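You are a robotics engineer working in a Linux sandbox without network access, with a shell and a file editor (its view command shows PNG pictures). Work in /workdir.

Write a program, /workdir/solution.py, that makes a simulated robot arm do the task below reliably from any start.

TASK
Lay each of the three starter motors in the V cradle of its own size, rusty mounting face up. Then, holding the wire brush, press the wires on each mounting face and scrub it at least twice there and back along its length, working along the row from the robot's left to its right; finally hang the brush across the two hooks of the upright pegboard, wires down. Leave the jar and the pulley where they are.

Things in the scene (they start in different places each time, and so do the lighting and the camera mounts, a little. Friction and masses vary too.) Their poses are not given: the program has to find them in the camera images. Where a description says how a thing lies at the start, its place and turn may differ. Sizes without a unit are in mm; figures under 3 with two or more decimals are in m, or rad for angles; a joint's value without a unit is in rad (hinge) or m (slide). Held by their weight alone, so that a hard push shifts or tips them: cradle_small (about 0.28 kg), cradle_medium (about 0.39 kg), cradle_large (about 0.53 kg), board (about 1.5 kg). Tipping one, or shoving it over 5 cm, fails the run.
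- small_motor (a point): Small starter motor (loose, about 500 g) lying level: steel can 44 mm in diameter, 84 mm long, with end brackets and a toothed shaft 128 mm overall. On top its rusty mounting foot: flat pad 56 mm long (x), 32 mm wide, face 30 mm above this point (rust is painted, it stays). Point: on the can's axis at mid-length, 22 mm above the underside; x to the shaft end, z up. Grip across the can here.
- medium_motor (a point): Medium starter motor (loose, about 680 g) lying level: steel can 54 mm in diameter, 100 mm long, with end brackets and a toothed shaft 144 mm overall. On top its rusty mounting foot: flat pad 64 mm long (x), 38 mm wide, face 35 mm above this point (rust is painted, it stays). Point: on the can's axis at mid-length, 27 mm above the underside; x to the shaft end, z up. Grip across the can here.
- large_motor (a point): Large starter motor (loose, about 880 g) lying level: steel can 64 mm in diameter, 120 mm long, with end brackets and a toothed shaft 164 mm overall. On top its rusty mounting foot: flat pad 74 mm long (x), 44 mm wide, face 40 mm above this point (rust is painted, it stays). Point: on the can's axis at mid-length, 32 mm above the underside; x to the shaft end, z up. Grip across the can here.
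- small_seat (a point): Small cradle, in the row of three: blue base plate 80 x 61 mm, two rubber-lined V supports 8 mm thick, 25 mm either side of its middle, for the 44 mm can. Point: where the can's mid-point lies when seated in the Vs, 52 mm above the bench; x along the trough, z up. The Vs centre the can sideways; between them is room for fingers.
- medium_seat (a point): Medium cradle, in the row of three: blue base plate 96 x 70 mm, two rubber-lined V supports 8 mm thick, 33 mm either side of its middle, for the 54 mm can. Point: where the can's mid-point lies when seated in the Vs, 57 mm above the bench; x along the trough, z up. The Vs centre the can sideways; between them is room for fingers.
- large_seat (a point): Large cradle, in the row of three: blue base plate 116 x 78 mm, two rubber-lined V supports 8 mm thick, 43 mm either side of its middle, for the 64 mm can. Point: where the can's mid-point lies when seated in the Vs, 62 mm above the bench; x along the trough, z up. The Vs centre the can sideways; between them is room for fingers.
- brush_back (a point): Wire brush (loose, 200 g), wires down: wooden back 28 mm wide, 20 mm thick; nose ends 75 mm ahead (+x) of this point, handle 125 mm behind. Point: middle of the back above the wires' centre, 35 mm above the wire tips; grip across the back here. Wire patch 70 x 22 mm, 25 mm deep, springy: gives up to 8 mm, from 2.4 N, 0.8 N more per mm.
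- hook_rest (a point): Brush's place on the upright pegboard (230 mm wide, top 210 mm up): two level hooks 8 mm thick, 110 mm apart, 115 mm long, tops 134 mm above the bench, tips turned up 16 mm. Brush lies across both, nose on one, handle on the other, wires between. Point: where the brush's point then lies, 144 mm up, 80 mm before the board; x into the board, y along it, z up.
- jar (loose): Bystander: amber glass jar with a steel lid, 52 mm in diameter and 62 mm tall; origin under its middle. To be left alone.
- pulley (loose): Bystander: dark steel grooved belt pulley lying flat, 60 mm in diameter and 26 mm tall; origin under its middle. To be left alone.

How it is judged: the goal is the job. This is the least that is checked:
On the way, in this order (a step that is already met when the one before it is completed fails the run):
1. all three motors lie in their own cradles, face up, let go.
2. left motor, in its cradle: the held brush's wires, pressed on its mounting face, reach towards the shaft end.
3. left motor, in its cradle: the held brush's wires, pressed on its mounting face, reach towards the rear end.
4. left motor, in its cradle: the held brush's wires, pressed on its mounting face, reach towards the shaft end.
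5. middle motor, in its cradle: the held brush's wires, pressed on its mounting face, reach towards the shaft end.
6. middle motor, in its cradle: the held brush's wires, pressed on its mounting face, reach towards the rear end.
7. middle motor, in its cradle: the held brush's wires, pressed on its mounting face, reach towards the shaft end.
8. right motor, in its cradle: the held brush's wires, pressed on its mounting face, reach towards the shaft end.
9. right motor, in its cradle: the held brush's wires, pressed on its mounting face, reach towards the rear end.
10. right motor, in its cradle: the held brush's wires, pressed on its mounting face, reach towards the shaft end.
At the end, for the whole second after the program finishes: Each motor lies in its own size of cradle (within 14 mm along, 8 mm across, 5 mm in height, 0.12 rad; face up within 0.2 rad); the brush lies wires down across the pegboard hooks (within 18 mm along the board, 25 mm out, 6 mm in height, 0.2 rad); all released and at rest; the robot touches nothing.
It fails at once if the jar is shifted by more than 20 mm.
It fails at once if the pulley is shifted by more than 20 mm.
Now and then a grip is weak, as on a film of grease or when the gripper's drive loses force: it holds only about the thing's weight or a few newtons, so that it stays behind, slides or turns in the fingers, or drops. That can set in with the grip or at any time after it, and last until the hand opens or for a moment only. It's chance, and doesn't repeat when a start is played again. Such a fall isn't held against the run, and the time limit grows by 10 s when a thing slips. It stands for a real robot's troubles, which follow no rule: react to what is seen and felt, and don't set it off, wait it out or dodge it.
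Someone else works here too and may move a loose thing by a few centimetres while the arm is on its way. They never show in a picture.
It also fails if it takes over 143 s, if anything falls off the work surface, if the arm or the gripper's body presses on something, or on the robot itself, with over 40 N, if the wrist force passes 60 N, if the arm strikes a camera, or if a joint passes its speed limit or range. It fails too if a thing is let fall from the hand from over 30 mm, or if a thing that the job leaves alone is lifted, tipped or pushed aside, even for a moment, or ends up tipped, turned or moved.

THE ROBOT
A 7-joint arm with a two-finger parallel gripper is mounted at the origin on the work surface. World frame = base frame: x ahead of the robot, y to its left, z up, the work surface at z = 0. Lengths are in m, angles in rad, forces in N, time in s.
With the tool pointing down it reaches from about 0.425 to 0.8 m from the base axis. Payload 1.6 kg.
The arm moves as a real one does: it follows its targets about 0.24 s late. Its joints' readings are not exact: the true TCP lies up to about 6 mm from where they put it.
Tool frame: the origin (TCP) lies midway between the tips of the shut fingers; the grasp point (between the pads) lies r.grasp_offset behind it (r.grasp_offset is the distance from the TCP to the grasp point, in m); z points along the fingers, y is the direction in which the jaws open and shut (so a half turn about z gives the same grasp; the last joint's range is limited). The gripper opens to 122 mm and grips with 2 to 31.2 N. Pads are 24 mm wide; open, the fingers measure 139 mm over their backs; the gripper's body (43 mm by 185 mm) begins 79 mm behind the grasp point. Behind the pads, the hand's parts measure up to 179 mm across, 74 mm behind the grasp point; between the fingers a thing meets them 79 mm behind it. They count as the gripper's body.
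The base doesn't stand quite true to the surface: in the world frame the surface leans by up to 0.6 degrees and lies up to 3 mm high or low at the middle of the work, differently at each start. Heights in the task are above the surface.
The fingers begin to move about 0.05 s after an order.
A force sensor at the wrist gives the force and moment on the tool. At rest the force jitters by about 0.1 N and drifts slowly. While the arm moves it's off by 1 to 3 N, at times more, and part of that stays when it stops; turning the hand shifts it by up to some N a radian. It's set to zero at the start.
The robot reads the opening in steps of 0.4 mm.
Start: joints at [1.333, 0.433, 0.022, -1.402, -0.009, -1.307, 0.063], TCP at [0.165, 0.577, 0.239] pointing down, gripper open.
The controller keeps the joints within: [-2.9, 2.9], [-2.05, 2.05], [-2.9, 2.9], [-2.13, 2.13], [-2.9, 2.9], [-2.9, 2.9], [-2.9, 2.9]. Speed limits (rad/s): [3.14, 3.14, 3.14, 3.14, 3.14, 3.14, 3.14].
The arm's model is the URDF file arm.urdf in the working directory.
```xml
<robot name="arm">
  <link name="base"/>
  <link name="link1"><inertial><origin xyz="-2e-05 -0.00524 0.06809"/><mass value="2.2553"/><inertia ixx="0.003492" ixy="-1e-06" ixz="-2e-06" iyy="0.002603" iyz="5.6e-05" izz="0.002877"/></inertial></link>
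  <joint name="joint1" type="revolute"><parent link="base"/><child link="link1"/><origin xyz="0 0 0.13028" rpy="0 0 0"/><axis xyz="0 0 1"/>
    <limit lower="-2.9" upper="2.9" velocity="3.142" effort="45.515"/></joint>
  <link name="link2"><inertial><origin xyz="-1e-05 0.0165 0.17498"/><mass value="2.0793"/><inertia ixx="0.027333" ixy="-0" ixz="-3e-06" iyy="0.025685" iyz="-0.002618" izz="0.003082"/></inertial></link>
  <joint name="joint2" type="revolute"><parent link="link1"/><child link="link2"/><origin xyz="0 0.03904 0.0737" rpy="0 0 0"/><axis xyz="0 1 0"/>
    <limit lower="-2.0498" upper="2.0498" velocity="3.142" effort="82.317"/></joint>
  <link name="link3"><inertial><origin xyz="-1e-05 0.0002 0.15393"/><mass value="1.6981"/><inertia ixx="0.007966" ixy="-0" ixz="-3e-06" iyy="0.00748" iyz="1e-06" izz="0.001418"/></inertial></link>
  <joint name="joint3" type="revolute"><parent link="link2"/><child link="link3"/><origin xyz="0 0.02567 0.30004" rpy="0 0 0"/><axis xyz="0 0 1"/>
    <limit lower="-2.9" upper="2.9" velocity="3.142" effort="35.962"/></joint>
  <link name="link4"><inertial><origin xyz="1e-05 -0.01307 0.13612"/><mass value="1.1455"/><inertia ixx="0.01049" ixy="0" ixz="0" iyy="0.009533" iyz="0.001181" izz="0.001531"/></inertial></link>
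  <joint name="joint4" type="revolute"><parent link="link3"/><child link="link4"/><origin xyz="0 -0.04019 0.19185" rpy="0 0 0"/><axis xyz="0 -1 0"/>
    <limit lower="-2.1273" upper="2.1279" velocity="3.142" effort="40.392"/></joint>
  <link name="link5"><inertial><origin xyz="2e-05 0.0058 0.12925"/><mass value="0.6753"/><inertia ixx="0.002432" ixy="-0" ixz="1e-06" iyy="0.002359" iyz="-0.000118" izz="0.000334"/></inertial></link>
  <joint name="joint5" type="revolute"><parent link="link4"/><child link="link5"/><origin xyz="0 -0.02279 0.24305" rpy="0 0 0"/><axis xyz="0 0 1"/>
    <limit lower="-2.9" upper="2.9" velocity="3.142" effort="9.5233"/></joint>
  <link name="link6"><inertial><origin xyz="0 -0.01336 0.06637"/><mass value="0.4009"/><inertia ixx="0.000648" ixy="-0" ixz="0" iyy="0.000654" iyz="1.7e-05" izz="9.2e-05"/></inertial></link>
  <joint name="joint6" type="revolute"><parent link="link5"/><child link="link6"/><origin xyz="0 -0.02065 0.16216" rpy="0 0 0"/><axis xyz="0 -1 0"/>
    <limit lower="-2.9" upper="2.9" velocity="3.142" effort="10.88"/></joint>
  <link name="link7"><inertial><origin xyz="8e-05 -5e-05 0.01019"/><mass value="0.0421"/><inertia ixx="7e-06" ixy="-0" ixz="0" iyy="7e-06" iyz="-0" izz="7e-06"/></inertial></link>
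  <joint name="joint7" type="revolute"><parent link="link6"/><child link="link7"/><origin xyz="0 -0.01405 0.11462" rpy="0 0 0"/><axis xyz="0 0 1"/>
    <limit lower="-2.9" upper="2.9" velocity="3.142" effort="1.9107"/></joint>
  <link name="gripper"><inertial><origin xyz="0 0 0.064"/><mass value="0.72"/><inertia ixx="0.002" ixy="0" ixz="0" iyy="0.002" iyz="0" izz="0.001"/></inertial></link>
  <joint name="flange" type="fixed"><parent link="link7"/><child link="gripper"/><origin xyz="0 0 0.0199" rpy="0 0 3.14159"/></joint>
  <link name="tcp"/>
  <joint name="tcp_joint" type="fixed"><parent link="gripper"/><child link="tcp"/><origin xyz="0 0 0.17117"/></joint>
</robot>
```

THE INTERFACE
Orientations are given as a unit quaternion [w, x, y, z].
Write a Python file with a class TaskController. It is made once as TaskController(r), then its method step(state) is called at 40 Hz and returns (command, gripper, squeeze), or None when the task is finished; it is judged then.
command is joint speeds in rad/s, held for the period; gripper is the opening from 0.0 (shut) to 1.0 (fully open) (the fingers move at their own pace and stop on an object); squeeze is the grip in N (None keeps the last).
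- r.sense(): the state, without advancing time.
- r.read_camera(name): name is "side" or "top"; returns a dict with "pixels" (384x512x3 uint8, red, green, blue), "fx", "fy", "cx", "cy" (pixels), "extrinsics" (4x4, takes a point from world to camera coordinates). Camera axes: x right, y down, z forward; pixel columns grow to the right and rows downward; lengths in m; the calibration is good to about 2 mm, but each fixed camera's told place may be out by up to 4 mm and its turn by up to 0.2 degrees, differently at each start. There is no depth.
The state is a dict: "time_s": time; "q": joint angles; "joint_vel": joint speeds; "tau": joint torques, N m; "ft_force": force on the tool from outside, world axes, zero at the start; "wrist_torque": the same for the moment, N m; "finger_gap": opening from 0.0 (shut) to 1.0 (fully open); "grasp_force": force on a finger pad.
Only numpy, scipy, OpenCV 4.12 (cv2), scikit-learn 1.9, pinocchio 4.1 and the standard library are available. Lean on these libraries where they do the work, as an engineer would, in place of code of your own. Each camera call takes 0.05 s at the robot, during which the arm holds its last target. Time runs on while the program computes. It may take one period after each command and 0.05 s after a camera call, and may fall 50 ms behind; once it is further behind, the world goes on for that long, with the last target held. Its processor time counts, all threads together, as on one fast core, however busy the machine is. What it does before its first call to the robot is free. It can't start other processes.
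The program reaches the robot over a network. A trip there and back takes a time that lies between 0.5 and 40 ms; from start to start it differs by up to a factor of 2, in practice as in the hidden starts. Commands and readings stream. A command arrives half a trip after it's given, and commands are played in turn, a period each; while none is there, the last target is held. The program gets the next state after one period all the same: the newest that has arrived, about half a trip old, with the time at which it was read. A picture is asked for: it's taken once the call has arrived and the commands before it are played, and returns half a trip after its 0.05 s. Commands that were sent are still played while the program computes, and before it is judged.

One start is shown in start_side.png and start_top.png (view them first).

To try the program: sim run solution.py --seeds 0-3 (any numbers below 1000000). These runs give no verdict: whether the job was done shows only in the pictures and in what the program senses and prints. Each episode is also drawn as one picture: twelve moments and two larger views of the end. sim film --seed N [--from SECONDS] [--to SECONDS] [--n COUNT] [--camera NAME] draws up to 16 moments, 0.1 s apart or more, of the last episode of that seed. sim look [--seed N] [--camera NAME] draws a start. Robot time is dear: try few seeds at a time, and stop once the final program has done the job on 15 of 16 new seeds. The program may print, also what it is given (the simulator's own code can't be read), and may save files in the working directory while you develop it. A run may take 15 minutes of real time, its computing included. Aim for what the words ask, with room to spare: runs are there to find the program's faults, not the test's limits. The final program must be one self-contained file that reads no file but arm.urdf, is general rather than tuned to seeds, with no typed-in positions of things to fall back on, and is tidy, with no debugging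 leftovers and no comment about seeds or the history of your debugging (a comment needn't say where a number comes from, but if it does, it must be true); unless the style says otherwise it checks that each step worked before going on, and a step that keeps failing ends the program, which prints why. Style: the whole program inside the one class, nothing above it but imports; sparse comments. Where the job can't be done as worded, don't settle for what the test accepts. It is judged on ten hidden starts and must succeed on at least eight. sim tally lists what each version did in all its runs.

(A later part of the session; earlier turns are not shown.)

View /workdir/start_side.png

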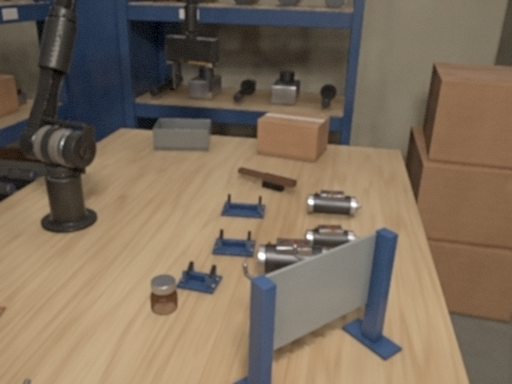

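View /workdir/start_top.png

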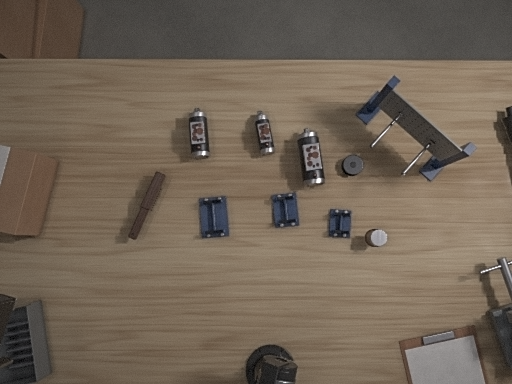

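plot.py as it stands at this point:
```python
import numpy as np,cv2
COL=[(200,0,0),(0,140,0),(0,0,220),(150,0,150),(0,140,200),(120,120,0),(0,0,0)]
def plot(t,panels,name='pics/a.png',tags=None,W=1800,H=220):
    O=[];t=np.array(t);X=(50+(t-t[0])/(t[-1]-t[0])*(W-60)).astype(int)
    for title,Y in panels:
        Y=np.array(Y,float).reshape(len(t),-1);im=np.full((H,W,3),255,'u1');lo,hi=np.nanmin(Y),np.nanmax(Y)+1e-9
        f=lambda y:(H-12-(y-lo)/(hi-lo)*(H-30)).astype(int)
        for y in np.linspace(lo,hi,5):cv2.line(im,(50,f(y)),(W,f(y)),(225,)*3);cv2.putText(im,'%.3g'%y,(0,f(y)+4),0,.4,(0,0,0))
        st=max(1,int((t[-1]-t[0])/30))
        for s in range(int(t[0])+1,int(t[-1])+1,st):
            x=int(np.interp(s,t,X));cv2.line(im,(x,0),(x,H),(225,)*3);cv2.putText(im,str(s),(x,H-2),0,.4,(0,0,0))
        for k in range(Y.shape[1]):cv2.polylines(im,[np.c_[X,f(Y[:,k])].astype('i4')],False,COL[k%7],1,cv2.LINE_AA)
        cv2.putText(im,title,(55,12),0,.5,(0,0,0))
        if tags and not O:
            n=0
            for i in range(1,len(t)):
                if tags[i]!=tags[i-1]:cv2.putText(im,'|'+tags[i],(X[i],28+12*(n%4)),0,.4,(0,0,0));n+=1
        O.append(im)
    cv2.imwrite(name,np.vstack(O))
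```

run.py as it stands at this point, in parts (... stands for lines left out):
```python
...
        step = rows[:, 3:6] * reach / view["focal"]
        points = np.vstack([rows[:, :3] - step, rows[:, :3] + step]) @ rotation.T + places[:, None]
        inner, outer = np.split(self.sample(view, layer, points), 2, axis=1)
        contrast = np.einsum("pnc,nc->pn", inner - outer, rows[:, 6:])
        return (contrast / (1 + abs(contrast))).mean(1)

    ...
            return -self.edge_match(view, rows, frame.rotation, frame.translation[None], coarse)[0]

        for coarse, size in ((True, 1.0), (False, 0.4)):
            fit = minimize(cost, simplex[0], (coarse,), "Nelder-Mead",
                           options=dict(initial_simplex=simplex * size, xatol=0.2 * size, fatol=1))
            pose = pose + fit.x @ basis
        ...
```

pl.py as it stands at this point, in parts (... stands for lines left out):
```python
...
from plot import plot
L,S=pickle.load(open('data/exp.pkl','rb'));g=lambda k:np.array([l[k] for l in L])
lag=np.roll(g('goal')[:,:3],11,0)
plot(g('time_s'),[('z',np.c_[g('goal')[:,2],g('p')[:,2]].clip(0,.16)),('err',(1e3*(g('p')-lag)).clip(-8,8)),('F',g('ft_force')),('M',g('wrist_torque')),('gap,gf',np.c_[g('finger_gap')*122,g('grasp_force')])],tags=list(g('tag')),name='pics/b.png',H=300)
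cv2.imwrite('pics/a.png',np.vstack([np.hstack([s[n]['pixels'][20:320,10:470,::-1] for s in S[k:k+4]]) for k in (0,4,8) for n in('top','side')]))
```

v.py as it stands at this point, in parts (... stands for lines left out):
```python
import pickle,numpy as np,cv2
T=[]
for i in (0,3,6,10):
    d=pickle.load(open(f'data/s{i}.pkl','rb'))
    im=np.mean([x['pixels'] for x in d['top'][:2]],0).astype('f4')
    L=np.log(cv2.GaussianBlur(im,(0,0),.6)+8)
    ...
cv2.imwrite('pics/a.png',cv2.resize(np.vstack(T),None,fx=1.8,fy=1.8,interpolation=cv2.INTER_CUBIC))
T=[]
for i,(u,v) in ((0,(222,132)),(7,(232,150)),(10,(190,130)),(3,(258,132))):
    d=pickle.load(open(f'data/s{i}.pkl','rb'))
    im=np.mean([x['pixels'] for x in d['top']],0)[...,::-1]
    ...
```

```bash
cd /workdir; cat > solution.py <<'E'
import itertools
from collections import deque

import cv2
import numpy as np
import pinocchio as pin
from scipy.optimize import minimize


class TaskController:
    """Seats three starter motors, scrubs their mounting faces and hangs up the brush.

    Poses are [x, y, z, roll, pitch, yaw] as the top camera sees them, z above the bench.
    Arm poses add joint 3 (the elbow's swing) and are in the frame of the joint readings.
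    """

    DT = 0.025
    OPENING = 0.122
    SQUEEZE = 31.2
    JOINT_LIMITS = np.array([2.85, 2.0, 2.85, 2.10, 2.85, 2.85, 2.85])
    UP = np.eye(7)[2]
    STAND_BACK = np.array([0.38, 0.43, 0.20, 0, 0, 0.3, 0])
    MOTORS = {
        "small": dict(radius=0.022, can=0.084, pad=(0.056, 0.032), plate=(0.080, 0.061), seat=0.052, weight=4.9),
        "medium": dict(radius=0.027, can=0.100, pad=(0.064, 0.038), plate=(0.096, 0.070), seat=0.057, weight=6.7),
        "large": dict(radius=0.032, can=0.120, pad=(0.074, 0.044), plate=(0.116, 0.078), seat=0.062, weight=8.6),
    }
    FOOT = 0.008
    WIRE_TIPS = 0.035
    HOOK_REST = 0.144
    BRUSH_WEIGHT = 2.0
    SCRUB_FORCE = 5.5
    # Shapes are lists of boxes: (centre, half size).
    BODY = [((0, 0, 0.117), (0.0215, 0.0925, 0.038))]
    BRUSH = [((0.0195, 0, 0), (0.0555, 0.014, 0.010)), ((-0.0805, 0, 0), (0.0445, 0.011, 0.008))]
    WIRES = [((0, 0, -0.0225), (0.035, 0.011, 0.0125))]
    STAND = [((0.098, y, z), half) for y in (-0.125, 0.125)
             for z, half in ((-0.0365, (0.014, 0.014, 0.1075)), (-0.141, (0.050, 0.022, 0.003)))]
    PANEL = [((0.083, 0, 0), (0.003, 0.115, 0.066))]
    HOOKS = [((0.02, y, -0.006), (0.06, 0.004, 0.012)) for y in (-0.055, 0.055)]
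    LINKS = [[((0, 0, 0), (0.08, 0.10, 0.14))], [((0, 0.02, 0.15), (0.05, 0.06, 0.20))],
             [((0, 0, 0.10), (0.055, 0.09, 0.15))], [((0, -0.02, 0.13), (0.037, 0.04, 0.15))],
             [((0, 0, 0.08), (0.02, 0.018, 0.08)), ((0, 0.005, 0.162), (0.028, 0.06, 0.028))],
             [((0, -0.014, 0.065), (0.022, 0.022, 0.07))]]
    LEAST_MATCH = dict(board=0.2, cradle=0.22, motor=0.25, brush=0.3, jar=0.2, pulley=0.25, hand=0.25)

    def __init__(self, r):
        cv2.setNumThreads(1)
        self.r = r
        self.model = pin.buildModelFromUrdf("arm.urdf")
        tcp = self.model.frames[self.model.getFrameId("tcp")]
        # The hand frame sits at the grasp point with z up the fingers and y across the jaws.
        place = tcp.placement * pin.SE3(np.diag([1.0, -1, -1]), np.array([0, 0, -r.grasp_offset]))
        self.hand_id = self.model.addFrame(pin.Frame("hand", tcp.parentJoint, place, pin.FrameType.OP_FRAME))
        self.data = self.model.createData()
        self.things, self.first_match = {}, {}
        self.shift = np.zeros(3)  # joint readings' frame minus camera frame
        self.forces = deque(maxlen=10)
        self.tare = 0.0
        self.jaws = self.OPENING
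        self.held = self.grip = self.grip_width = None
        self.state = self.hand = self.q = self.goal = None
        self.synced = self.bench_known = False
        self.job = self.work()

    def step(self, state):
        self.state = state
        self.hand = self.fk(np.array(state["q"]))
        self.forces.append(state["ft_force"][2])
        if self.q is None:
            self.q = np.array(state["q"])
            self.goal = np.r_[self.pose_of(self.hand), self.q[2]]
        try:
            return next(self.job), self.jaws / self.OPENING, self.SQUEEZE
        except StopIteration:
            print("Done: motors seated and scrubbed, brush on its hooks.")
        except RuntimeError as reason:
            print(f"Giving up: {reason}.")
        return None

    # ---- The job

    def work(self):
        view = self.picture("top", 2)
        sized = [f"{kind} {size}" for kind in ("cradle", "motor") for size in reversed(self.MOTORS)]
        for name in ["board", *sized, "brush", "pulley", "jar"]:
            if not self.locate(view, name) and name not in ("pulley", "jar"):
                raise RuntimeError(f"cannot find the {name}")
        yield from self.seat_motors()
        for size in sorted(self.MOTORS, key=lambda s: -self.things[f"cradle {s}"][1]):
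            yield from self.insist(f"scrub the {size} motor", self.scrub, size)
        yield from self.insist("hang up the brush", self.hang_brush)
        yield from self.seat_motors()

    def insist(self, what, action, *args):
        for _ in range(5):
            trouble = yield from action(*args)
            if not trouble:
                return
            print(f"Trying to {what}: {trouble}.")
        raise RuntimeError(f"cannot {what}")

    def seat_motors(self):
        tries = dict.fromkeys(self.MOTORS, 0)
        while todo := [size for size in self.MOTORS if not self.seated(size)]:
            for size in sorted(todo, key=lambda s: -self.things[f"motor {s}"][1]):
                tries[size] += 1
                if tries[size] > 5:
                    raise RuntimeError(f"the {size} motor will not lie properly in its cradle")
                yield from self.insist(f"pick up the {size} motor", self.pick, f"motor {size}")
                trouble = yield from self.seat(size)
                if trouble:
                    print(f"Trying to seat the {size} motor: {trouble}.")
                    break
            yield from self.stand_back()

    def seated(self, size):
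        error = self.relative(f"motor {size}", self.destination(f"motor {size}"))
        return all(abs(error) < (0.009, 0.006, 0.004, 0.13, 0.1, 0.09))

    def destination(self, name):
        if name == "brush":
            return self.frame(self.things["board"]) * self.frame([-0.002, 0, 0, 0, 0, np.pi / 2])
        return self.frame(self.things[name.replace("motor", "cradle")])

    def relative(self, name, frame):
        return self.pose_of(frame.actInv(self.frame(self.things[name])))

    def stand_back(self):
        yield from self.travel(self.STAND_BACK)
        yield from self.wait(0.35)
        missing = self.survey(self.picture("top", 2))
        if missing:
            raise RuntimeError(f"lost sight of the {missing[0]}")

    def pick(self, name):
        # Hover just beyond the thing with the elbow swung aside: the camera then sees both it and the hand.
        x, y, z, _, _, yaw = self.things[name]
        elbow = np.copysign(np.interp(np.hypot(x, y), (0.47, 0.60), (0, 1.1)), 0.02 - y)
        yield from self.travel(np.array([x + 0.035, y, z + 0.1, 0, 0.12, self.half_turn(yaw), elbow]), self.OPENING)
        yield from self.settle()
        view = self.picture("top")
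        self.find_hand(view)
        self.survey(view, name)
        if np.hypot(*(self.things[name][:2] - (x, y))) > 0.012:
            return "it has moved"

        grip, width, self.jaws = self.plan_grasp(name, elbow)
        grasp = self.aim(self.frame(self.things[name]) * grip, elbow)
        yield from self.move(grasp + (0.03 + width / 2) * self.UP)
        yield from self.settle()
        if (yield from self.lower(grasp[2] + (0 if self.bench_known else 0.004), 0.045, 5)):
            yield from self.move(self.goal + 0.05 * self.UP)
            return "a finger met something"
        if not self.bench_known:
            grasp[2] += yield from self.touch_bench()
            yield from self.move(grasp)
        yield from self.settle()
        yield from self.close_on(name, grip, width)
        if abs(self.grip_width - width) > 0.005 or not self.gripping():
            yield from self.release()
            return "the grip is wrong or weak"
        yield from self.move(grasp + 0.02 * self.UP, until=self.slipping)
        yield from self.wait(0.3)
        if self.slipping() or self.tare - self.force(4) < 0.5 * self.weight(name):
            yield from self.move(grasp)
            yield from self.wait(0.2)
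            yield from self.release()
            return "it slipped on lifting"

    def touch_bench(self):
        if not (yield from self.lower(-0.004, 0.02, 3)):
            raise RuntimeError("the fingers do not meet the bench")
        self.shift[2] = self.corners(self.hand, self.hand_shape(self.jaws))[:, 2].min()
        self.bench_known = True
        return self.shift[2]

    def seat(self, size):
        name = f"motor {size}"
        seat = self.aim(self.placing(name, self.grip))
        yield from self.travel(seat + 0.03 * self.UP, until=self.empty)
        yield from self.settle()
        if self.empty():
            self.held = None
            return "it fell out of the hand"
        self.find_hand(self.picture("top"))
        seat = self.aim(self.placing(name, self.grip))
        yield from self.move(seat + (0.03 if self.slipping() else 0.014) * self.UP)
        touched = yield from self.lower(seat[2] - 0.012, 0.016, 0, self.tare)
        self.things[name] = self.pose_of(self.placing(name, self.grip) * self.grip.inverse())
        yield from self.release()
        if not touched:
            return "it did not meet the cradle"

    def scrub(self, size):
        if not self.held:
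            yield from self.insist("pick up the brush", self.pick, "brush")
        spec = self.MOTORS[size]
        motor = self.things[f"motor {size}"]
        face = self.frame(motor).act(np.array([0, 0, spec["radius"] + self.FOOT]))
        resting = self.frame([face[0], face[1], face[2] + self.WIRE_TIPS, 0, 0, motor[5]])
        trouble = yield from self.bring_brush(resting, 0.022)
        if trouble:
            return trouble
        middle = self.aim(resting * self.grip)
        free = self.force()
        yield from self.move(middle + 0.01 * self.UP)
        if (yield from self.lower(middle[2] - 0.016, 0.014, 3.5, free)):
            self.goal[2] -= 0.002
            if (yield from self.stroke(middle, resting.rotation, spec["pad"][0] / 2, free)):
                yield from self.move(self.goal + 0.02 * self.UP)
                return None
        yield from self.regrip_brush(resting)
        return "the brush gave way in the fingers"

    def stroke(self, middle, axes, reach, free):
        """Strokes from end to end of the face, holding the force and the line."""
        offset = np.array([0, 0, self.goal[2] - middle[2]])
        lowest, ends = offset[2] - 0.007, 0
        for side in (1, -1) * 5:
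            start, farthest = offset[0], 0
            end = side * (reach + 0.004)
            count = round((0.45 + 8 * abs(end - start)) / self.DT)
            for i in range(count):
                error = axes.T @ (self.hand.translation - middle[:3])
                force = self.force(6) - free
                offset[0] = start + (end - start) * (1 - np.cos(np.pi * (i + 1) / count)) / 2
                offset[1] = np.clip(offset[1] - 1.5 * error[1] * self.DT, -0.012, 0.012)
                offset[2] += 0.0012 * (force - self.SCRUB_FORCE) * self.DT
                if offset[2] < lowest or not self.gripping():
                    return False
                if force > 3:
                    farthest = max(farthest, -side * error[0])
                yield self.servo(middle + np.r_[axes @ offset, 0, 0, 0, 0])
            # The arm lags, so each stroke confirms the end reached by the one before.
            ends = ends + 1 if farthest > 0.7 * reach else 0
            if ends == 5:
                return True
        return False

    def bring_brush(self, frame, height):
        yield from self.travel(self.aim(frame * self.grip) + height * self.UP, until=self.empty)
        yield from self.settle()
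        if self.empty():
            self.held = None
            yield from self.stand_back()
            return "the brush fell out of the hand"
        self.find_hand(self.picture("top"))
        self.picture("side")

    def regrip_brush(self, resting):
        middle = self.aim(resting * self.grip)
        middle[2] = self.goal[2]
        yield from self.move(middle)
        yield from self.wait(0.3)
        self.things["brush"] = self.pose_of(resting)
        yield from self.release()
        yield from self.stand_back()

    def hang_brush(self):
        if not self.held:
            yield from self.insist("pick up the brush", self.pick, "brush")
        rest = self.destination("brush")
        trouble = yield from self.bring_brush(rest, 0.055)
        if trouble:
            return trouble
        place = self.aim(rest * self.grip)
        free = self.force()
        yield from self.move(place + 0.03 * self.UP, place + 0.012 * self.UP)
        yield from self.lower(place[2] - 0.014, 0.014, self.BRUSH_WEIGHT + 0.5, free)
        self.things["brush"] = self.pose_of(rest)
        yield from self.release()
        yield from self.stand_back()
        if any(abs(self.relative("brush", rest)) > (0.012, 0.018, 0.005, 0.15, 0.15, 0.14)):
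            return "it does not lie squarely on the hooks"

    # ---- Gripper and touch

    def force(self, count=10):
        return np.mean(list(self.forces)[-count:])

    def gap(self):
        return self.state["finger_gap"] * self.OPENING

    def weight(self, name):
        return self.BRUSH_WEIGHT if name == "brush" else self.MOTORS[name.split()[1]]["weight"]

    def empty(self):
        return self.gap() < 0.012

    def gripping(self):
        return self.state["grasp_force"] > 0.5 * self.SQUEEZE and not self.empty()

    def slipping(self):
        return not self.gripping() or self.gap() < self.grip_width - 0.0015

    def close_on(self, name, grip, width):
        self.tare = self.force(6)
        while self.jaws > width - 0.008:
            self.jaws -= 0.07 * self.DT
            yield np.zeros(7)
        self.jaws = 0.0
        yield from self.wait(0.3)
        self.held, self.grip, self.grip_width = name, grip, self.gap()

    def release(self):
        self.jaws = min(self.grip_width + 0.02, self.OPENING)
        self.held = None
        yield from self.wait(0.25)
        yield from self.move(self.goal + 0.06 * self.UP)

    def lower(self, height, speed, threshold, base=None):
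        """Descends to a height; returns True, with the push eased off, if something is met first."""
        base = self.force() if base is None else base
        for _ in range(int((self.goal[2] - height) / speed / self.DT) + 12):
            if self.force(3) - base > threshold:
                touch = self.hand.translation[2]
                for back in (0.25 * speed,) * 3 + (0,):
                    yield self.servo(self.goal + (touch + back - self.goal[2]) * self.UP)
                yield from self.wait(0.2)
                return True
            yield self.servo(self.goal - min(speed * self.DT, self.goal[2] - height) * self.UP)
        return False

    # ---- Planning

    def shape(self, name):
        kind, _, size = name.partition(" ")
        if not size:
            return dict(brush=self.BRUSH + self.WIRES, board=self.STAND + self.PANEL + self.HOOKS,
                        jar=[((0, 0, -0.031), (0.026, 0.026, 0.031))],
                        pulley=[((0, 0, -0.013), (0.030, 0.030, 0.013))])[kind]
        spec = self.MOTORS[size]
        radius, seat, half = spec["radius"], spec["seat"], spec["can"] / 2
        length, width = np.array(spec["pad" if kind == "motor" else "plate"]) / 2
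        if kind == "motor":
            return [((0, 0, 0), (half + 0.016, radius, radius)), ((0, 0, 0), (half + 0.03, 0.008, 0.008)),
                    ((0, 0, radius), (length, width, self.FOOT))]
        return [((0, 0, 0.003 - seat), (length, width, 0.003))] + [
            ((side * (half - 0.017), 0, -seat / 2), (0.004, width - 0.004, seat / 2)) for side in (-1, 1)]

    def hand_shape(self, opening):
        return [((0, 0, 0.116), (0.0215, 0.0925, 0.042))] + [
            ((0, side * (opening / 2 + 0.0043), 0.031), (0.012, 0.0043, 0.031 + self.r.grasp_offset)) for side in (-1, 1)]

    @staticmethod
    def corners(frame, boxes, spacing=1.0):
        points = []
        for centre, half in boxes:
            ticks = [np.linspace(-1, 1, int(2 * h / spacing) + 2) for h in half]
            grid = np.stack(np.meshgrid(*ticks), -1).reshape(-1, 3)
            points.append(centre + grid[abs(grid).max(1) == 1] * half)
        return np.vstack(points) @ frame.rotation.T + frame.translation

    def distances(self, points, name):
        frame = self.frame(self.things[name])
        local = frame.rotation.T @ (points - frame.translation).T
        beyond = [np.maximum(abs(local - np.c_[centre].T) - np.c_[half].T, 0) for centre, half in self.shape(name)]
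        return np.sqrt(np.min([(b * b).sum(0) for b in beyond], axis=0))

    def crowding(self, hand, opening, elbow, ignore):
        """Penalty for a hand pose that is out of reach, or close to other things on the way down to it."""
        if self.reach(self.aim(hand, elbow)) is None:
            return 1000.0
        body, *fingers = self.hand_shape(opening)
        cost = 0.0
        for boxes, wanted in (([body], 0.018), (fingers, 0.011)):
            points = self.corners(hand, boxes, 0.015)
            cost += (max(0, 0.005 - points[:, 2].min()) / 0.001) ** 2
            points = np.vstack([points, points + (0, 0, 0.05)])
            for name in self.things.keys() - ignore:
                if np.linalg.norm(self.things[name][:3] - hand.translation) < 0.35:
                    cost += (5 * max(0, 1 - self.distances(points, name).min() / wanted)) ** 2
        return cost

    def placing(self, name, grip):
        """The hand pose that seats a motor as nearly face up as there is room for."""
        seat, turn = self.destination(name), self.pose_of(grip)[3]
        for roll in np.linspace(0, -turn, 1 + int(abs(turn) / 0.1)):
            hand = seat * self.frame([0, 0, 0, roll, 0, 0]) * grip
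            if abs(turn) < 0.3 or (abs(turn + roll) < 1 and self.crowding(
                    hand, self.grip_width + 0.02, 0, {name, name.replace("motor", "cradle")}) < 4):
                break
        return hand

    def plan_grasp(self, name, elbow):
        """Returns the hand's frame in the thing's frame, the width to be gripped and the opening."""
        thing = self.frame(self.things[name])
        if name == "brush":
            holds = [(0, [-0.008, 0, 0.002, 0, 0, 0], 0.028)]
        else:
            width = 2 * self.MOTORS[name.split()[1]]["radius"]
            holds = [(10 * abs(tilt), [0, 0, 0, tilt, 0, 0], width) for tilt in (0, -0.16, 0.16)]
            if abs(self.things[name][3]) > 0.6:
                holds.append((10, [0, 0, self.FOOT / 2, -np.copysign(np.pi / 2, self.things[name][3]), 0, 0],
                              width + self.FOOT))
        options = [(cost + 4 * abs(pitch - 0.05) + 25 * (1 - room / 0.011) ** 2, hold, pitch, width, width + 2 * room)
                   for cost, hold, width in holds
                   for pitch in (-0.45, -0.3, -0.15, 0.05, 0.15, 0.3, 0.45) for room in (0.011, 0.007, 0.004)]
        best, choice = 45.0, None
        for cost, hold, pitch, width, opening in sorted(options):
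            if cost >= best:
                break
            grip = self.frame(hold) * self.frame([0, 0, 0, 0, pitch, 0])
            cost += self.crowding(thing * grip, opening, elbow, {name})
            if cost < best and abs(hold[3]) < 1 and self.reach(self.aim(self.destination(name) * grip)
                                                               - (0.006, 0, 0.012, 0, 0, 0, 0)) is None:
                cost += 15
            if cost < best:
                best, choice = cost, (grip, width, opening)
        if choice is None:
            raise RuntimeError(f"there is no room to grip the {name}")
        return choice

    def travel(self, target, opening=None, until=None):
        """Goes to a pose over the top of whatever lies between."""
        points = self.corners(pin.SE3.Identity(), self.hand_shape(opening or self.gap()), 0.03)
        if self.held:
            points = np.vstack([points, self.corners(self.grip.inverse(), self.shape(self.held), 0.03)])
        count = 2 + int(np.linalg.norm((target - self.goal)[:2]) / 0.025)
        frames = map(self.frame, np.linspace(self.goal, target, count) * (1 - self.UP))
        swept = np.vstack([points @ f.rotation.T + f.translation for f in frames])
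        height = 0.0
        for name in self.things.keys() - {self.held}:
            frame = self.frame(self.things[name] * (1, 1, 0, 0, 0, 1))
            x, y, z = frame.rotation.T @ (swept - frame.translation).T
            for box in self.shape(name):
                corners = self.corners(frame.actInv(self.frame(self.things[name])), [box])
                low, high = corners.min(0) - 0.016, corners.max(0) + 0.016
                over = (x > low[0]) & (x < high[0]) & (y > low[1]) & (y < high[1])
                height = max(height, high[2] + self.shift[2] - z[over].min(initial=1))
        start, end = (pose + max(0, height - pose[2]) * self.UP for pose in (self.goal, target))
        yield from self.move(start, end, target, until=until, opening=opening)

    # ---- Motion

    @staticmethod
    def frame(pose):
        return pin.SE3(pin.rpy.rpyToMatrix(np.array(pose[3:6], float)), np.array(pose[:3], float))

    @staticmethod
    def pose_of(frame):
        return np.r_[frame.translation, pin.rpy.matrixToRpy(frame.rotation)]

    @staticmethod
    def half_turn(angle):
        return (angle + np.pi / 2) % np.pi - np.pi / 2

    def aim(self, hand, elbow=0.0):
        return np.r_[hand.translation + self.shift, pin.rpy.matrixToRpy(hand.rotation), elbow]

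    def fk(self, q):
        pin.framesForwardKinematics(self.model, self.data, q)
        return self.data.oMf[self.hand_id].copy()

    def ik(self, pose, q, rounds):
        target, q, others = self.frame(pose), q.copy(), [0, 1, 3, 4, 5, 6]
        q[2] = pose[6]
        for _ in range(rounds):
            error = pin.log6(self.fk(q).actInv(target)).vector
            jac = pin.computeFrameJacobian(self.model, self.data, q, self.hand_id)[:, others]
            change = jac.T @ np.linalg.solve(jac @ jac.T + 1e-4 * np.eye(6), error)
            q[others] += change / max(1, abs(change).max() / 0.5)
            q = np.clip(q, -self.JOINT_LIMITS, self.JOINT_LIMITS)
        return q

    def reach(self, pose):
        q = self.ik(pose, self.q, 12)
        return q if np.linalg.norm(pin.log6(self.fk(q).actInv(self.frame(pose))).vector) < 0.0005 else None

    def servo(self, pose):
        speed = (self.ik(pose, self.q, 2) - self.q) / self.DT
        speed /= max(1, abs(speed).max() / 2.2)
        self.goal, self.q = pose, self.q + speed * self.DT
        return speed

    def move(self, *poses, until=None, opening=None):
        """Runs minimum-jerk legs through the poses, overlapping them to round the corners."""
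        origin = last = self.goal
        q, legs, start, finish = self.q, [], 0.0, 0.0
        for pose in poses:
            length, reached = np.linalg.norm((pose - last)[:3]), self.ik(pose, q, 12)
            turn = abs(reached - q).max()
            if turn > 1e-4:
                seconds = max(0.25, 1.9 * np.sqrt(length), length / 0.35, turn / 1.0, 1.05 * np.sqrt(turn))
                start = finish - 0.35 * min(seconds, finish - start)
                finish = start + seconds
                legs.append((start, seconds, pose - last))
                q, last = reached, pose
        for tick in range(int(np.ceil(finish / self.DT))):
            if until and until():
                return
            now = (tick + 1) * self.DT
            if opening and now > max(0.7 * finish, finish - 0.4):
                self.jaws = opening
            shares = [(np.clip((now - start) / seconds, 0, 1), leg) for start, seconds, leg in legs]
            yield self.servo(origin + sum(s ** 3 * (10 - 15 * s + 6 * s * s) * leg for s, leg in shares))

    def wait(self, seconds):
        for _ in range(round(seconds / self.DT)):
            yield np.zeros(7)

    def settle(self):
        if not self.synced:
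            # The arm's own targets do not start exactly at the first readings.
            yield from self.wait(1.4)
            self.q, self.synced = np.array(self.state["q"]), True
            self.goal = np.r_[self.pose_of(self.hand), self.q[2]]
        for _ in range(40):
            yield np.zeros(7)
            if (np.linalg.norm(self.hand.translation - self.goal[:3]) < 0.002
                    and abs(np.array(self.state["joint_vel"])).max() < 0.04):
                return

    # ---- Finding things

    def survey(self, view, target=None):
        """Updates the things in sight and returns those that the job needs but that cannot be found."""
        lost = []
        for name, pose in self.things.items():
            if name == self.held or self.visible_edges(view, name, pose)[1] < 0.55:
                continue
            if name.startswith("cradle") and any(self.distances(pose[None, :3], f"motor {s}")[0] < 0.03 for s in self.MOTORS):
                continue
            pose, match = self.fit(view, name, pose)
            if name == target or match < 0.85 * self.first_match[name]:
                lost.append(name)
            elif name != "board":
                self.things[name] = pose
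        return [name for name in lost if name != "board" and not self.locate(view, name, lost)
                and name.startswith(("motor", "brush"))]

    def locate(self, view, name, unsure=()):
        kind, _, size = name.partition(" ")
        light, blue, red, clear = cv2.split(view["soft"])
        yaws = np.arange(-8, 8) * np.pi / 16
        if kind == "board":
            guesses = self.board_guesses(view, blue > 0.45)
        else:
            if kind == "cradle":
                mask, z = cv2.blur(blue, (13, 13)) > 0.35, self.MOTORS[size]["seat"]
            elif kind == "motor":
                mask = (cv2.blur(blue, (13, 13)) > 0.05) & (blue < 0.4) & (cv2.blur(light, (13, 13)) < 1.1)
                z = self.MOTORS[size]["radius"]
            elif kind == "brush":
                mask, z, yaws = (red > 0.03) & (light < 0.75), self.WIRE_TIPS, np.arange(-14, 14) * np.pi / 28
            else:
                mask, z, yaws = (blue > 0.15) & (blue < 0.45), 2 * self.shape(name)[0][1][2], [0]
            mask[::2] = mask[:, ::2] = False
            places = self.unproject(view, mask & (clear > 0.5), z)
            for other in self.things.keys() - {name, *unsure}:
                if other == "board" or other.startswith("motor") or len(yaws) == 1:
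                    places = places[self.sample(view, self.silhouette(view, other), places) == 0]
            guesses = self.search(view, name, places, yaws)
        if kind == "brush":
            guesses += [self.pose_of(self.frame(g) * self.frame([-0.05, 0, 0, 0, 0, np.pi])) for g in guesses]
        if name in self.things:
            guesses.append(self.things[name])
            if kind == "motor":
                guesses.append(self.pose_of(self.destination(name)))
        pose, match = max((self.fit(view, name, g) for g in guesses), key=lambda fit: fit[1], default=(None, 0))
        if match < self.LEAST_MATCH[kind]:
            return False
        self.things[name] = pose
        self.first_match.setdefault(name, match)
        return True

    def board_guesses(self, view, blue):
        """Searches midway between pairs of blue patches that lie as far apart as the board's posts."""
        count, labels = cv2.connectedComponents(blue.astype(np.uint8))
        patches = [self.unproject(view, labels == i, 0.08, 1.0) for i in range(1, count)]
        guesses = []
        for a, b in itertools.permutations([p.mean(0) for p in patches if len(p) > 100], 2):
            yaw = np.arctan2(b[0] - a[0], a[1] - b[1])
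            inward = np.array([np.cos(yaw), np.sin(yaw), 0])
            if abs(np.linalg.norm(a - b) - 0.25) < 0.04 and inward @ a > 0:
                middle = (a + b) / 2 - self.STAND[0][0][0] * inward
                grid = itertools.product(np.arange(-0.036, 0.037, 0.006), repeat=2)
                places = np.array([(middle[0] + x, middle[1] + y, self.HOOK_REST) for x, y in grid])
                guesses += self.search(view, "board", places, yaw + np.arange(-3, 4) * 0.05, 1)
        return guesses

    def search(self, view, name, places, yaws, keep=4):
        if not len(places):
            return []
        frames = [self.frame(np.r_[places.mean(0), 0, 0, yaw]) for yaw in yaws]
        matches = np.array([self.edge_match(view, self.edges(name, f.actInv(view["eye"]))[::2], f.rotation, places, True)
                            for f in frames])
        guesses = []
        for _ in range(keep):
            i, j = np.unravel_index(matches.argmax(), matches.shape)
            guesses.append(np.r_[places[j], 0, 0, yaws[i]])
            matches[:, np.linalg.norm(places - places[j], axis=1) < 0.012] = -1
        return guesses

    def fit(self, view, name, pose):
        if not name.startswith("motor"):
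            return self.refine(view, name, pose)
        pad, seat = name.replace("motor", "pad"), self.pose_of(self.destination(name))
        if abs(pose[2] - seat[2]) < 0.002:
            # The Vs centre the can, so the pad's sideways offset from the seat gives the roll.
            pose = np.r_[seat[:3], pose[3], seat[4:]]
            return self.refine(view, pad, pose, (0, 3, 5))
        pose, match = self.refine(view, name, pose * (1, 1, 1, 0, 1, 1))
        rolled, pad_match = self.refine(view, pad, pose, (3,))
        return (rolled if abs(rolled[3]) > 0.15 else pose), 0.7 * match + 0.3 * pad_match

    def find_hand(self, view):
        """Measures where the camera sees the hand against where the joint readings put it."""
        expected = self.pose_of(self.hand) - np.r_[self.shift, 0, 0, 0]
        clear = self.uncovered(view, self.arm_parts(), 0.008)
        view = dict(view, **{layer: np.dstack([view[layer][..., :3], clear]) for layer in ("sharp", "soft")})
        rows, _ = self.visible_edges(view, "hand", expected)
        if len(rows) < 15:
            return
        places = expected[:3] + [(x, y, 0) for x, y in itertools.product(np.arange(-3, 4) * 0.003, repeat=2)]
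        start = places[self.edge_match(view, rows, self.hand.rotation, places, True).argmax()]
        seen, match = self.refine(view, "hand", np.r_[start, expected[3:]])
        shift = (self.hand.translation - seen[:3])[:2]
        if match > self.LEAST_MATCH["hand"] and np.linalg.norm(shift) < 0.016:
            self.shift[:2] = shift

    # ---- Pictures and edge models

    def picture(self, camera, count=1):
        """Layers hold lightness, blueness and redness relative to the bench, and what the robot leaves in sight."""
        shots = [self.r.read_camera(camera) for _ in range(count)]
        shot, world = shots[0], np.array(shots[0]["extrinsics"])
        lens = np.array([[shot["fx"], 0, shot["cx"]], [0, shot["fy"], shot["cy"]], [0, 0, 1]])
        rgb = cv2.GaussianBlur(sum(s["pixels"].astype(np.float32) for s in shots) / count, (0, 0), 0.6) + 8
        view = dict(matrix=lens @ world[:3], focal=shot["fx"], eye=-world[:3, :3].T @ world[:3, 3], size=rgb.shape[:2])
        clear = self.uncovered(view, self.arm_parts() + [(self.hand, self.hand_shape(self.gap()))], 0.007)
        middle = np.s_[130:330:4, 100:400:4]
        rgb /= np.median(rgb[middle][clear[middle] > 0], axis=0)
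        red, green, blue = cv2.split(rgb)
        view["sharp"] = cv2.merge([0.4 * red + 0.5 * green + 0.1 * blue, cv2.log(blue / red), cv2.log(red / green), clear])
        view["soft"] = cv2.GaussianBlur(view["sharp"], (0, 0), 1.2)
        return view

    def arm_parts(self):
        self.fk(np.array(self.state["q"]))
        return [(self.data.oMi[i + 1].copy(), boxes) for i, boxes in enumerate(self.LINKS)]

    def uncovered(self, view, parts, margin):
        clear = np.ones(view["size"], np.float32)
        for frame, boxes in parts:
            for centre, half in boxes:
                pixels = self.project(view, self.corners(frame, [(centre, np.add(half, margin))]))
                cv2.fillConvexPoly(clear, cv2.convexHull(pixels.round().astype(np.int32)), 0)
        return clear

    def silhouette(self, view, name):
        return 1 - self.uncovered(view, [(self.frame(self.things[name]), self.shape(name))], 0)

    @staticmethod
    def project(view, points):
        scaled = points @ view["matrix"][:, :3].T + view["matrix"][:, 3]
        return scaled[..., :2] / scaled[..., 2:]

    @staticmethod
    def unproject(view, mask, z, farthest=0.86):
        """The mask's pixels as points at height z, kept to the work area ahead of the robot."""
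        rows, cols = np.nonzero(mask)
        rays = np.c_[cols, rows, np.ones(len(rows))] @ np.linalg.inv(view["matrix"][:, :3]).T
        points = view["eye"] + rays * (z - view["eye"][2]) / rays[:, 2:]
        radius = np.hypot(points[:, 0], points[:, 1])
        return points[(radius < farthest) & (points[:, 0] > 0.25) & (abs(points[:, 1]) < 0.65 * farthest)]

    def sample(self, view, image, points):
        pixels = self.project(view, points).astype(np.float32)
        if not pixels.size:
            return np.zeros(pixels.shape[:-1] + image.shape[2:])
        values = cv2.remap(image, pixels.reshape(-1, pixels.shape[-2], 2), None, cv2.INTER_LINEAR)
        return values.reshape(pixels.shape[:-1] + image.shape[2:])

    @staticmethod
    def edge(points, tangent, outward, contrast, eye):
        """One row per point: place, outward normal scaled by range, and weights of the step expected in each layer."""
        rays = points - eye
        normal = np.cross(rays, tangent)
        scale = np.sign((normal * outward).sum(1)) * np.linalg.norm(rays, axis=1) / np.linalg.norm(normal, axis=1)
        return np.c_[points, normal * scale[:, None], np.tile(contrast, (len(points), 1))]

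    def line(self, middle, half, outward, contrast, eye, spacing=0.008):
        count = max(2, round(2 * np.linalg.norm(half) / spacing))
        along = (2 * np.arange(count) + 1) / count - 1
        return self.edge(middle + np.outer(along, half), half, outward, contrast, eye)

    def outline(self, boxes, contrast, eye):
        rows = []
        for centre, half in boxes:
            axes = np.diag(half)
            for k, s, t in itertools.product(range(3), (-1, 1), (-1, 1)):
                a, b = s * axes[k - 1], t * axes[k - 2]
                middle = centre + a + b
                if (a @ (eye - middle)) * (b @ (eye - middle)) < 0:
                    rows.append(self.line(middle, axes[k], a + b, contrast, eye))
        rows = np.vstack(rows)
        for centre, half in boxes:
            rays = rows[:, :3] + 0.002 * rows[:, 3:6] - eye
            hits = np.array([(centre + s * np.array(half) - eye) / (rays + 1e-12) for s in (-1, 1)])
            rows = rows[hits.min(0).max(1) > hits.max(0).min(1)]
        return rows

    def edges(self, name, eye):
        """The edges that a camera at eye, in the thing's own frame, should see."""
        kind, _, size = name.partition(" ")
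        x, y, z = np.eye(3)
        outlines = dict(brush=(self.BRUSH, (-2, 0, 10)), board=(self.STAND, (0, 3, 0)), hand=(self.BODY, (-3, 3, 0)))
        if kind in outlines:
            return self.outline(*outlines[kind], eye)
        if not size:
            radius, contrast = dict(jar=(0.024, (0, 6, 0)), pulley=(0.030, (-2, 3, 0)))[kind]
            turn = np.arange(32)[:, None] * np.pi / 16
            rim = radius * (np.cos(turn) * x + np.sin(turn) * y)
            return self.edge(rim, np.cross(z, rim), rim, contrast, eye)
        spec = self.MOTORS[size]
        radius, half = spec["radius"], spec["can"] / 2
        if kind == "motor":
            facing = eye * (0, 1, 1) / np.linalg.norm(eye[1:])
            across = np.cross(x, facing)
            turn = np.linspace(-0.9, 0.9, 9)[:, None]
            rim = radius * (np.cos(turn) * facing + np.sin(turn) * across)
            return np.vstack([self.line(s * radius * across, half * x, s * across, (-3, 4, 0), eye) for s in (-1, 1)]
                             + [self.edge(rim + s * half * x, np.cross(x, rim), s * x, (-3, 0, 0), eye) for s in (-1, 1)])
        length, width = np.array(spec["plate" if kind == "cradle" else "pad"]) / 2
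        top, contrast = (0.006 - spec["seat"], (-1, 2, 0)) if kind == "cradle" else (radius + self.FOOT, (4, 0, 0))
        return np.vstack([self.line(top * z + s * a, b, s * a, contrast, eye, 0.005)
                          for a, b in itertools.permutations((length * x, width * y)) for s in (-1, 1)])

    def visible_edges(self, view, name, pose):
        frame = self.frame(pose)
        rows = self.edges(name, frame.actInv(view["eye"]))
        clear = self.sample(view, view["soft"], rows[:, :3] @ frame.rotation.T + frame.translation)[:, 3] > 0.9
        return rows[clear], clear.mean()

    def edge_match(self, view, rows, rotation, places, coarse):
        layer, pixels = ("soft", 1.6) if coarse else ("sharp", 0.8)
        step = rows[:, 3:6] * pixels / view["focal"]
        points = np.vstack([rows[:, :3] - step, rows[:, :3] + step]) @ rotation.T + places[:, None]
        values = self.sample(view, view[layer], points)
        inner, outer = values[:, :len(rows)], values[:, len(rows):]
        contrast = np.einsum("pnc,nc->pn", (inner - outer)[..., :3], rows[:, 6:]) * (inner[..., 3] > 0.1)
        return (contrast / (1 + abs(contrast))).mean(1)

    def refine(self, view, name, pose, free=(0, 1, 5)):
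        """Slides and turns a model along the chosen axes of its own until its edges match best."""
        rows, share = self.visible_edges(view, name, pose)
        if share < 0.25:
            return pose, 0.0
        frame = self.frame(pose)
        steps = np.diag([0.002, 0.002, 0.002, 0.06, 0.03, 0.03])[list(free)]
        simplex = np.vstack([np.zeros(len(free)), np.eye(len(free))])

        def cost(change, coarse):
            moved = frame * self.frame(change @ steps)
            return -self.edge_match(view, rows, moved.rotation, moved.translation[None], coarse)[0]

        for coarse, size in ((True, 1.0), (False, 0.4)):
            result = minimize(cost, simplex[0], (coarse,), "Nelder-Mead",
                              options=dict(initial_simplex=simplex * size, xatol=0.2 * size, fatol=1))
            frame = frame * self.frame(result.x @ steps)
        return self.pose_of(frame), -result.fun
E
cat > devtail.py <<'E'

import pickle, time, os
np.set_printoptions(precision=3,suppress=True,linewidth=170)
class _R:
    def __init__(s,r,c): s.r=r; s.c=c; s.grasp_offset=r.grasp_offset
    def read_camera(s,n):
        d=s.r.read_camera(n); c=s.c
        c.shots.append(dict(cam=n,shot=d,st=c.state,tag=c.tag,things={k:v.copy() for k,v in c.things.items()},shift=c.shift.copy(),held=c.held,grip=None if c.grip is None else c.pose_of(c.grip),first=dict(c.first_match)))
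        return d
Base=TaskController
class TaskController(Base):
    def __init__(s,r):
        s.log=[];s.shots=[];s.tag='';s.notes=[]
        super().__init__(_R(r,s))
    def note(s,*a): s.notes.append('%.1f '%s.state['time_s']+' '.join(str(x) for x in a))
    def step(s,st):
        try: out=super().step(st)
        except Exception:
            import traceback;print(traceback.format_exc());out=None
        g=s.job;n=[]
        while g is not None and hasattr(g,'gi_code'): n.append(g.gi_code.co_name);g=g.gi_yieldfrom
        s.tag='.'.join(x for x in n if x not in('work','insist','seat_motors'))
        s.log.append(dict(st,goal=s.goal.copy(),p=s.hand.translation.copy(),jaws=s.jaws,tag=s.tag,qc=s.q.copy(),held=s.held))
        if len(s.log)==1: s.name='data/r%d.pkl'%(time.time()*1e6%1e11);print('LOG',s.name)
        if out is None:
            for k in s.things:
                if k[0]=='m' or k=='brush':print(k,s.relative(k,s.destination(k))*[1e3,1e3,1e3,1,1,1])
            pickle.dump((s.log,s.shots,s.notes),open(s.name,'wb'))
        elif 'INJECT' in globals(): out=INJECT(s,out)
        return out
    def find_hand(s,v):
        o=super().find_hand(v);s.note('shift',(s.shift*1e3).round(1),s.tag,'%.2f'%s.lastm);return o
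    def refine(s,*a,**k):
        o=super().refine(*a,**k);s.lastm=o[1];return o
    def locate(s,v,name,*a):
        old=s.things.get(name);o=super().locate(v,name,*a)
        if old is not None or not o:s.note('locate',name,o,s.things.get(name),'' if old is None else 'moved %.1f'%(1e3*np.linalg.norm(old[:3]-s.things[name][:3])))
        return o
    def plan_grasp(s,*a):
        t=time.process_time();o=super().plan_grasp(*a);s.note('grasp',a[0],s.pose_of(o[0]),np.array(o[1:]),'%.2fs'%(time.process_time()-t));return o
E
cat > go.sh <<'E'
#!/bin/bash
cat solution.py devtail.py $2 > run.py
sim run run.py --seeds $1 > out.txt
python - <<'P'
import re,os
s=None
for l in open('out.txt'):
    m=re.match(r'seed (\d+):',l)
    if m:s=m[1]
    m=re.search(r'LOG (\S+)',l)
    if m:
        if os.path.exists(m[1]):os.rename(m[1],f'data/run{s}.pkl')
    elif 'printed:' not in l:print(l.rstrip().replace('(forces smoothed over 0.04 s; joint_speed as a share of its limit)',''))
P
E
chmod +x go.sh
cat > pl.py <<'E'
import pickle,numpy as np,sys
from plot import plot
L,S,N=pickle.load(open(f'data/run{sys.argv[1]}.pkl','rb'))
a,b=(float(sys.argv[2]),float(sys.argv[3])) if len(sys.argv)>2 else (0,999)
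print('\n'.join(n for n in N if a<=float(n.split()[0])<=b))
L=[l for l in L if a<=l['time_s']<=b];g=lambda k:np.array([l[k] for l in L])
lag=np.roll(g('goal')[:,:3],11,0)
plot(g('time_s'),[('z',np.c_[g('goal')[:,2],g('p')[:,2]]),('err',(1e3*(g('p')-lag)).clip(-16,16)),('F',g('ft_force')),('M',g('wrist_torque')),('gap,gf',np.c_[g('finger_gap')*122,g('grasp_force')])],tags=['.'.join(t.split('.')[1:2]) for t in g('tag')],name='pics/b.png',H=260)
E
cat > tv.py <<'E'
import pickle,numpy as np,cv2,time,sys
from solution import *
np.set_printoptions(precision=3,suppress=True,linewidth=170)
class R:
    grasp_offset=.0115
    def __init__(s,i):s.d=pickle.load(open(f'data/s{i}.pkl','rb'));s.k=0
    def read_camera(s,n):s.k+=1;return s.d[n][s.k%len(s.d[n])]
def draw(c,v,im,th,p,k=4,col=(0,255,0)):
    f=c.frame(p);r=c.edges(th,f.actInv(v['eye']))
    for u in c.project(v,r[:,:3]@f.rotation.T+f.translation):cv2.circle(im,tuple(int(a) for a in (u+.5)*k),1,col,-1)
if __name__=='__main__':
  O=[]
  for i in range(12):
    r=R(i);c=TaskController(r);t=time.process_time();c.step(r.d['st']);print('seed',i,round(time.process_time()-t,2),np.array(list(c.first_match.values())),c.things['board'][[0,1,5]],c.things['brush'][5].round(2),c.things.get('jar',[0])[:2],c.things.get('pulley',[0])[:2])
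    im=cv2.resize(r.d['top'][0]['pixels'][...,::-1],None,fx=4,fy=4,interpolation=cv2.INTER_CUBIC);v=c.picture('top')
    for n,p in c.things.items():draw(c,v,im,n,p)
    f=c.frame(c.things['board'])
    for u in c.project(v,np.array([f.act(np.array([x,y,-.014])) for x in(.08,0,-.035) for y in(-.055,.055)])):cv2.circle(im,tuple(int(a) for a in (u+.5)*4),2,(0,0,255),-1)
    O.append(im[240:1080,1340:2000])
  cv2.imwrite('pics/a.png',np.hstack([O[0],O[8],O[6]]))
E
OMP_NUM_THREADS=1 python tv.py
```

View /workdir/pics/a.png

```text
seed 0 0.63 [0.288 0.389 0.383 0.359 0.516 0.525 0.452 0.545 0.374 0.502] [ 0.629 -0.288 -0.807] 0.2 [ 0.576 -0.406] [ 0.559 -0.244]
seed 1 0.65 [0.284 0.407 0.347 0.363 0.466 0.427 0.424 0.492 0.376 0.511] [ 0.505 -0.319 -0.708] 0.4 [ 0.473 -0.439] [ 0.537 -0.246]
seed 2 0.65 [0.258 0.389 0.379 0.36  0.482 0.476 0.456 0.533 0.388 0.396] [ 0.541 -0.282 -0.95 ] 0.3 [ 0.443 -0.249] [ 0.534 -0.24 ]
seed 3 0.6 [0.291 0.36  0.372 0.355 0.526 0.489 0.464 0.456 0.386 0.516] [ 0.517 -0.335 -0.795] 0.32 [ 0.642 -0.284] [ 0.528 -0.248]
seed 4 0.64 [0.273 0.386 0.371 0.374 0.531 0.527 0.441 0.507 0.397 0.425] [ 0.515 -0.28  -0.913] 0.15 [ 0.367 -0.307] [ 0.508 -0.275]
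seed 5 0.64 [0.286 0.404 0.385 0.389 0.464 0.495 0.478 0.543 0.405 0.416] [ 0.575 -0.287 -0.971] 0.05 [ 0.39  -0.307] [ 0.492 -0.257]
seed 6 0.57 [0.243 0.307 0.299 0.29  0.509 0.397 0.473 0.451 0.316 0.458] [ 0.579 -0.359 -0.814] -0.01 [ 0.529 -0.472] [ 0.578 -0.266]
seed 7 0.71 [0.25  0.389 0.367 0.377 0.541 0.516 0.443 0.562 0.412 0.375] [ 0.563 -0.313 -0.825] -0.05 [ 0.374 -0.302] [ 0.549 -0.25 ]
seed 8 0.7 [0.245 0.375 0.358 0.357 0.547 0.547 0.443 0.516 0.323 0.509] [ 0.531 -0.281 -0.839] -0.14 [ 0.479 -0.399] [ 0.556 -0.28 ]
seed 9 0.61 [0.258 0.405 0.394 0.375 0.504 0.468 0.463 0.583 0.407 0.513] [ 0.578 -0.279 -0.879] -0.38 [ 0.703 -0.24 ] [ 0.562 -0.212]
seed 10 0.67 [0.296 0.339 0.33  0.336 0.423 0.466 0.46  0.465 0.362 0.499] [ 0.527 -0.342 -0.787] 0.07 [ 0.653 -0.291] [ 0.536 -0.266]
seed 11 0.59 [0.266 0.388 0.376 0.378 0.522 0.513 0.503 0.515 0.373 0.514] [ 0.516 -0.312 -0.936] 0.26 [ 0.454 -0.424] [ 0.541 -0.284]
```

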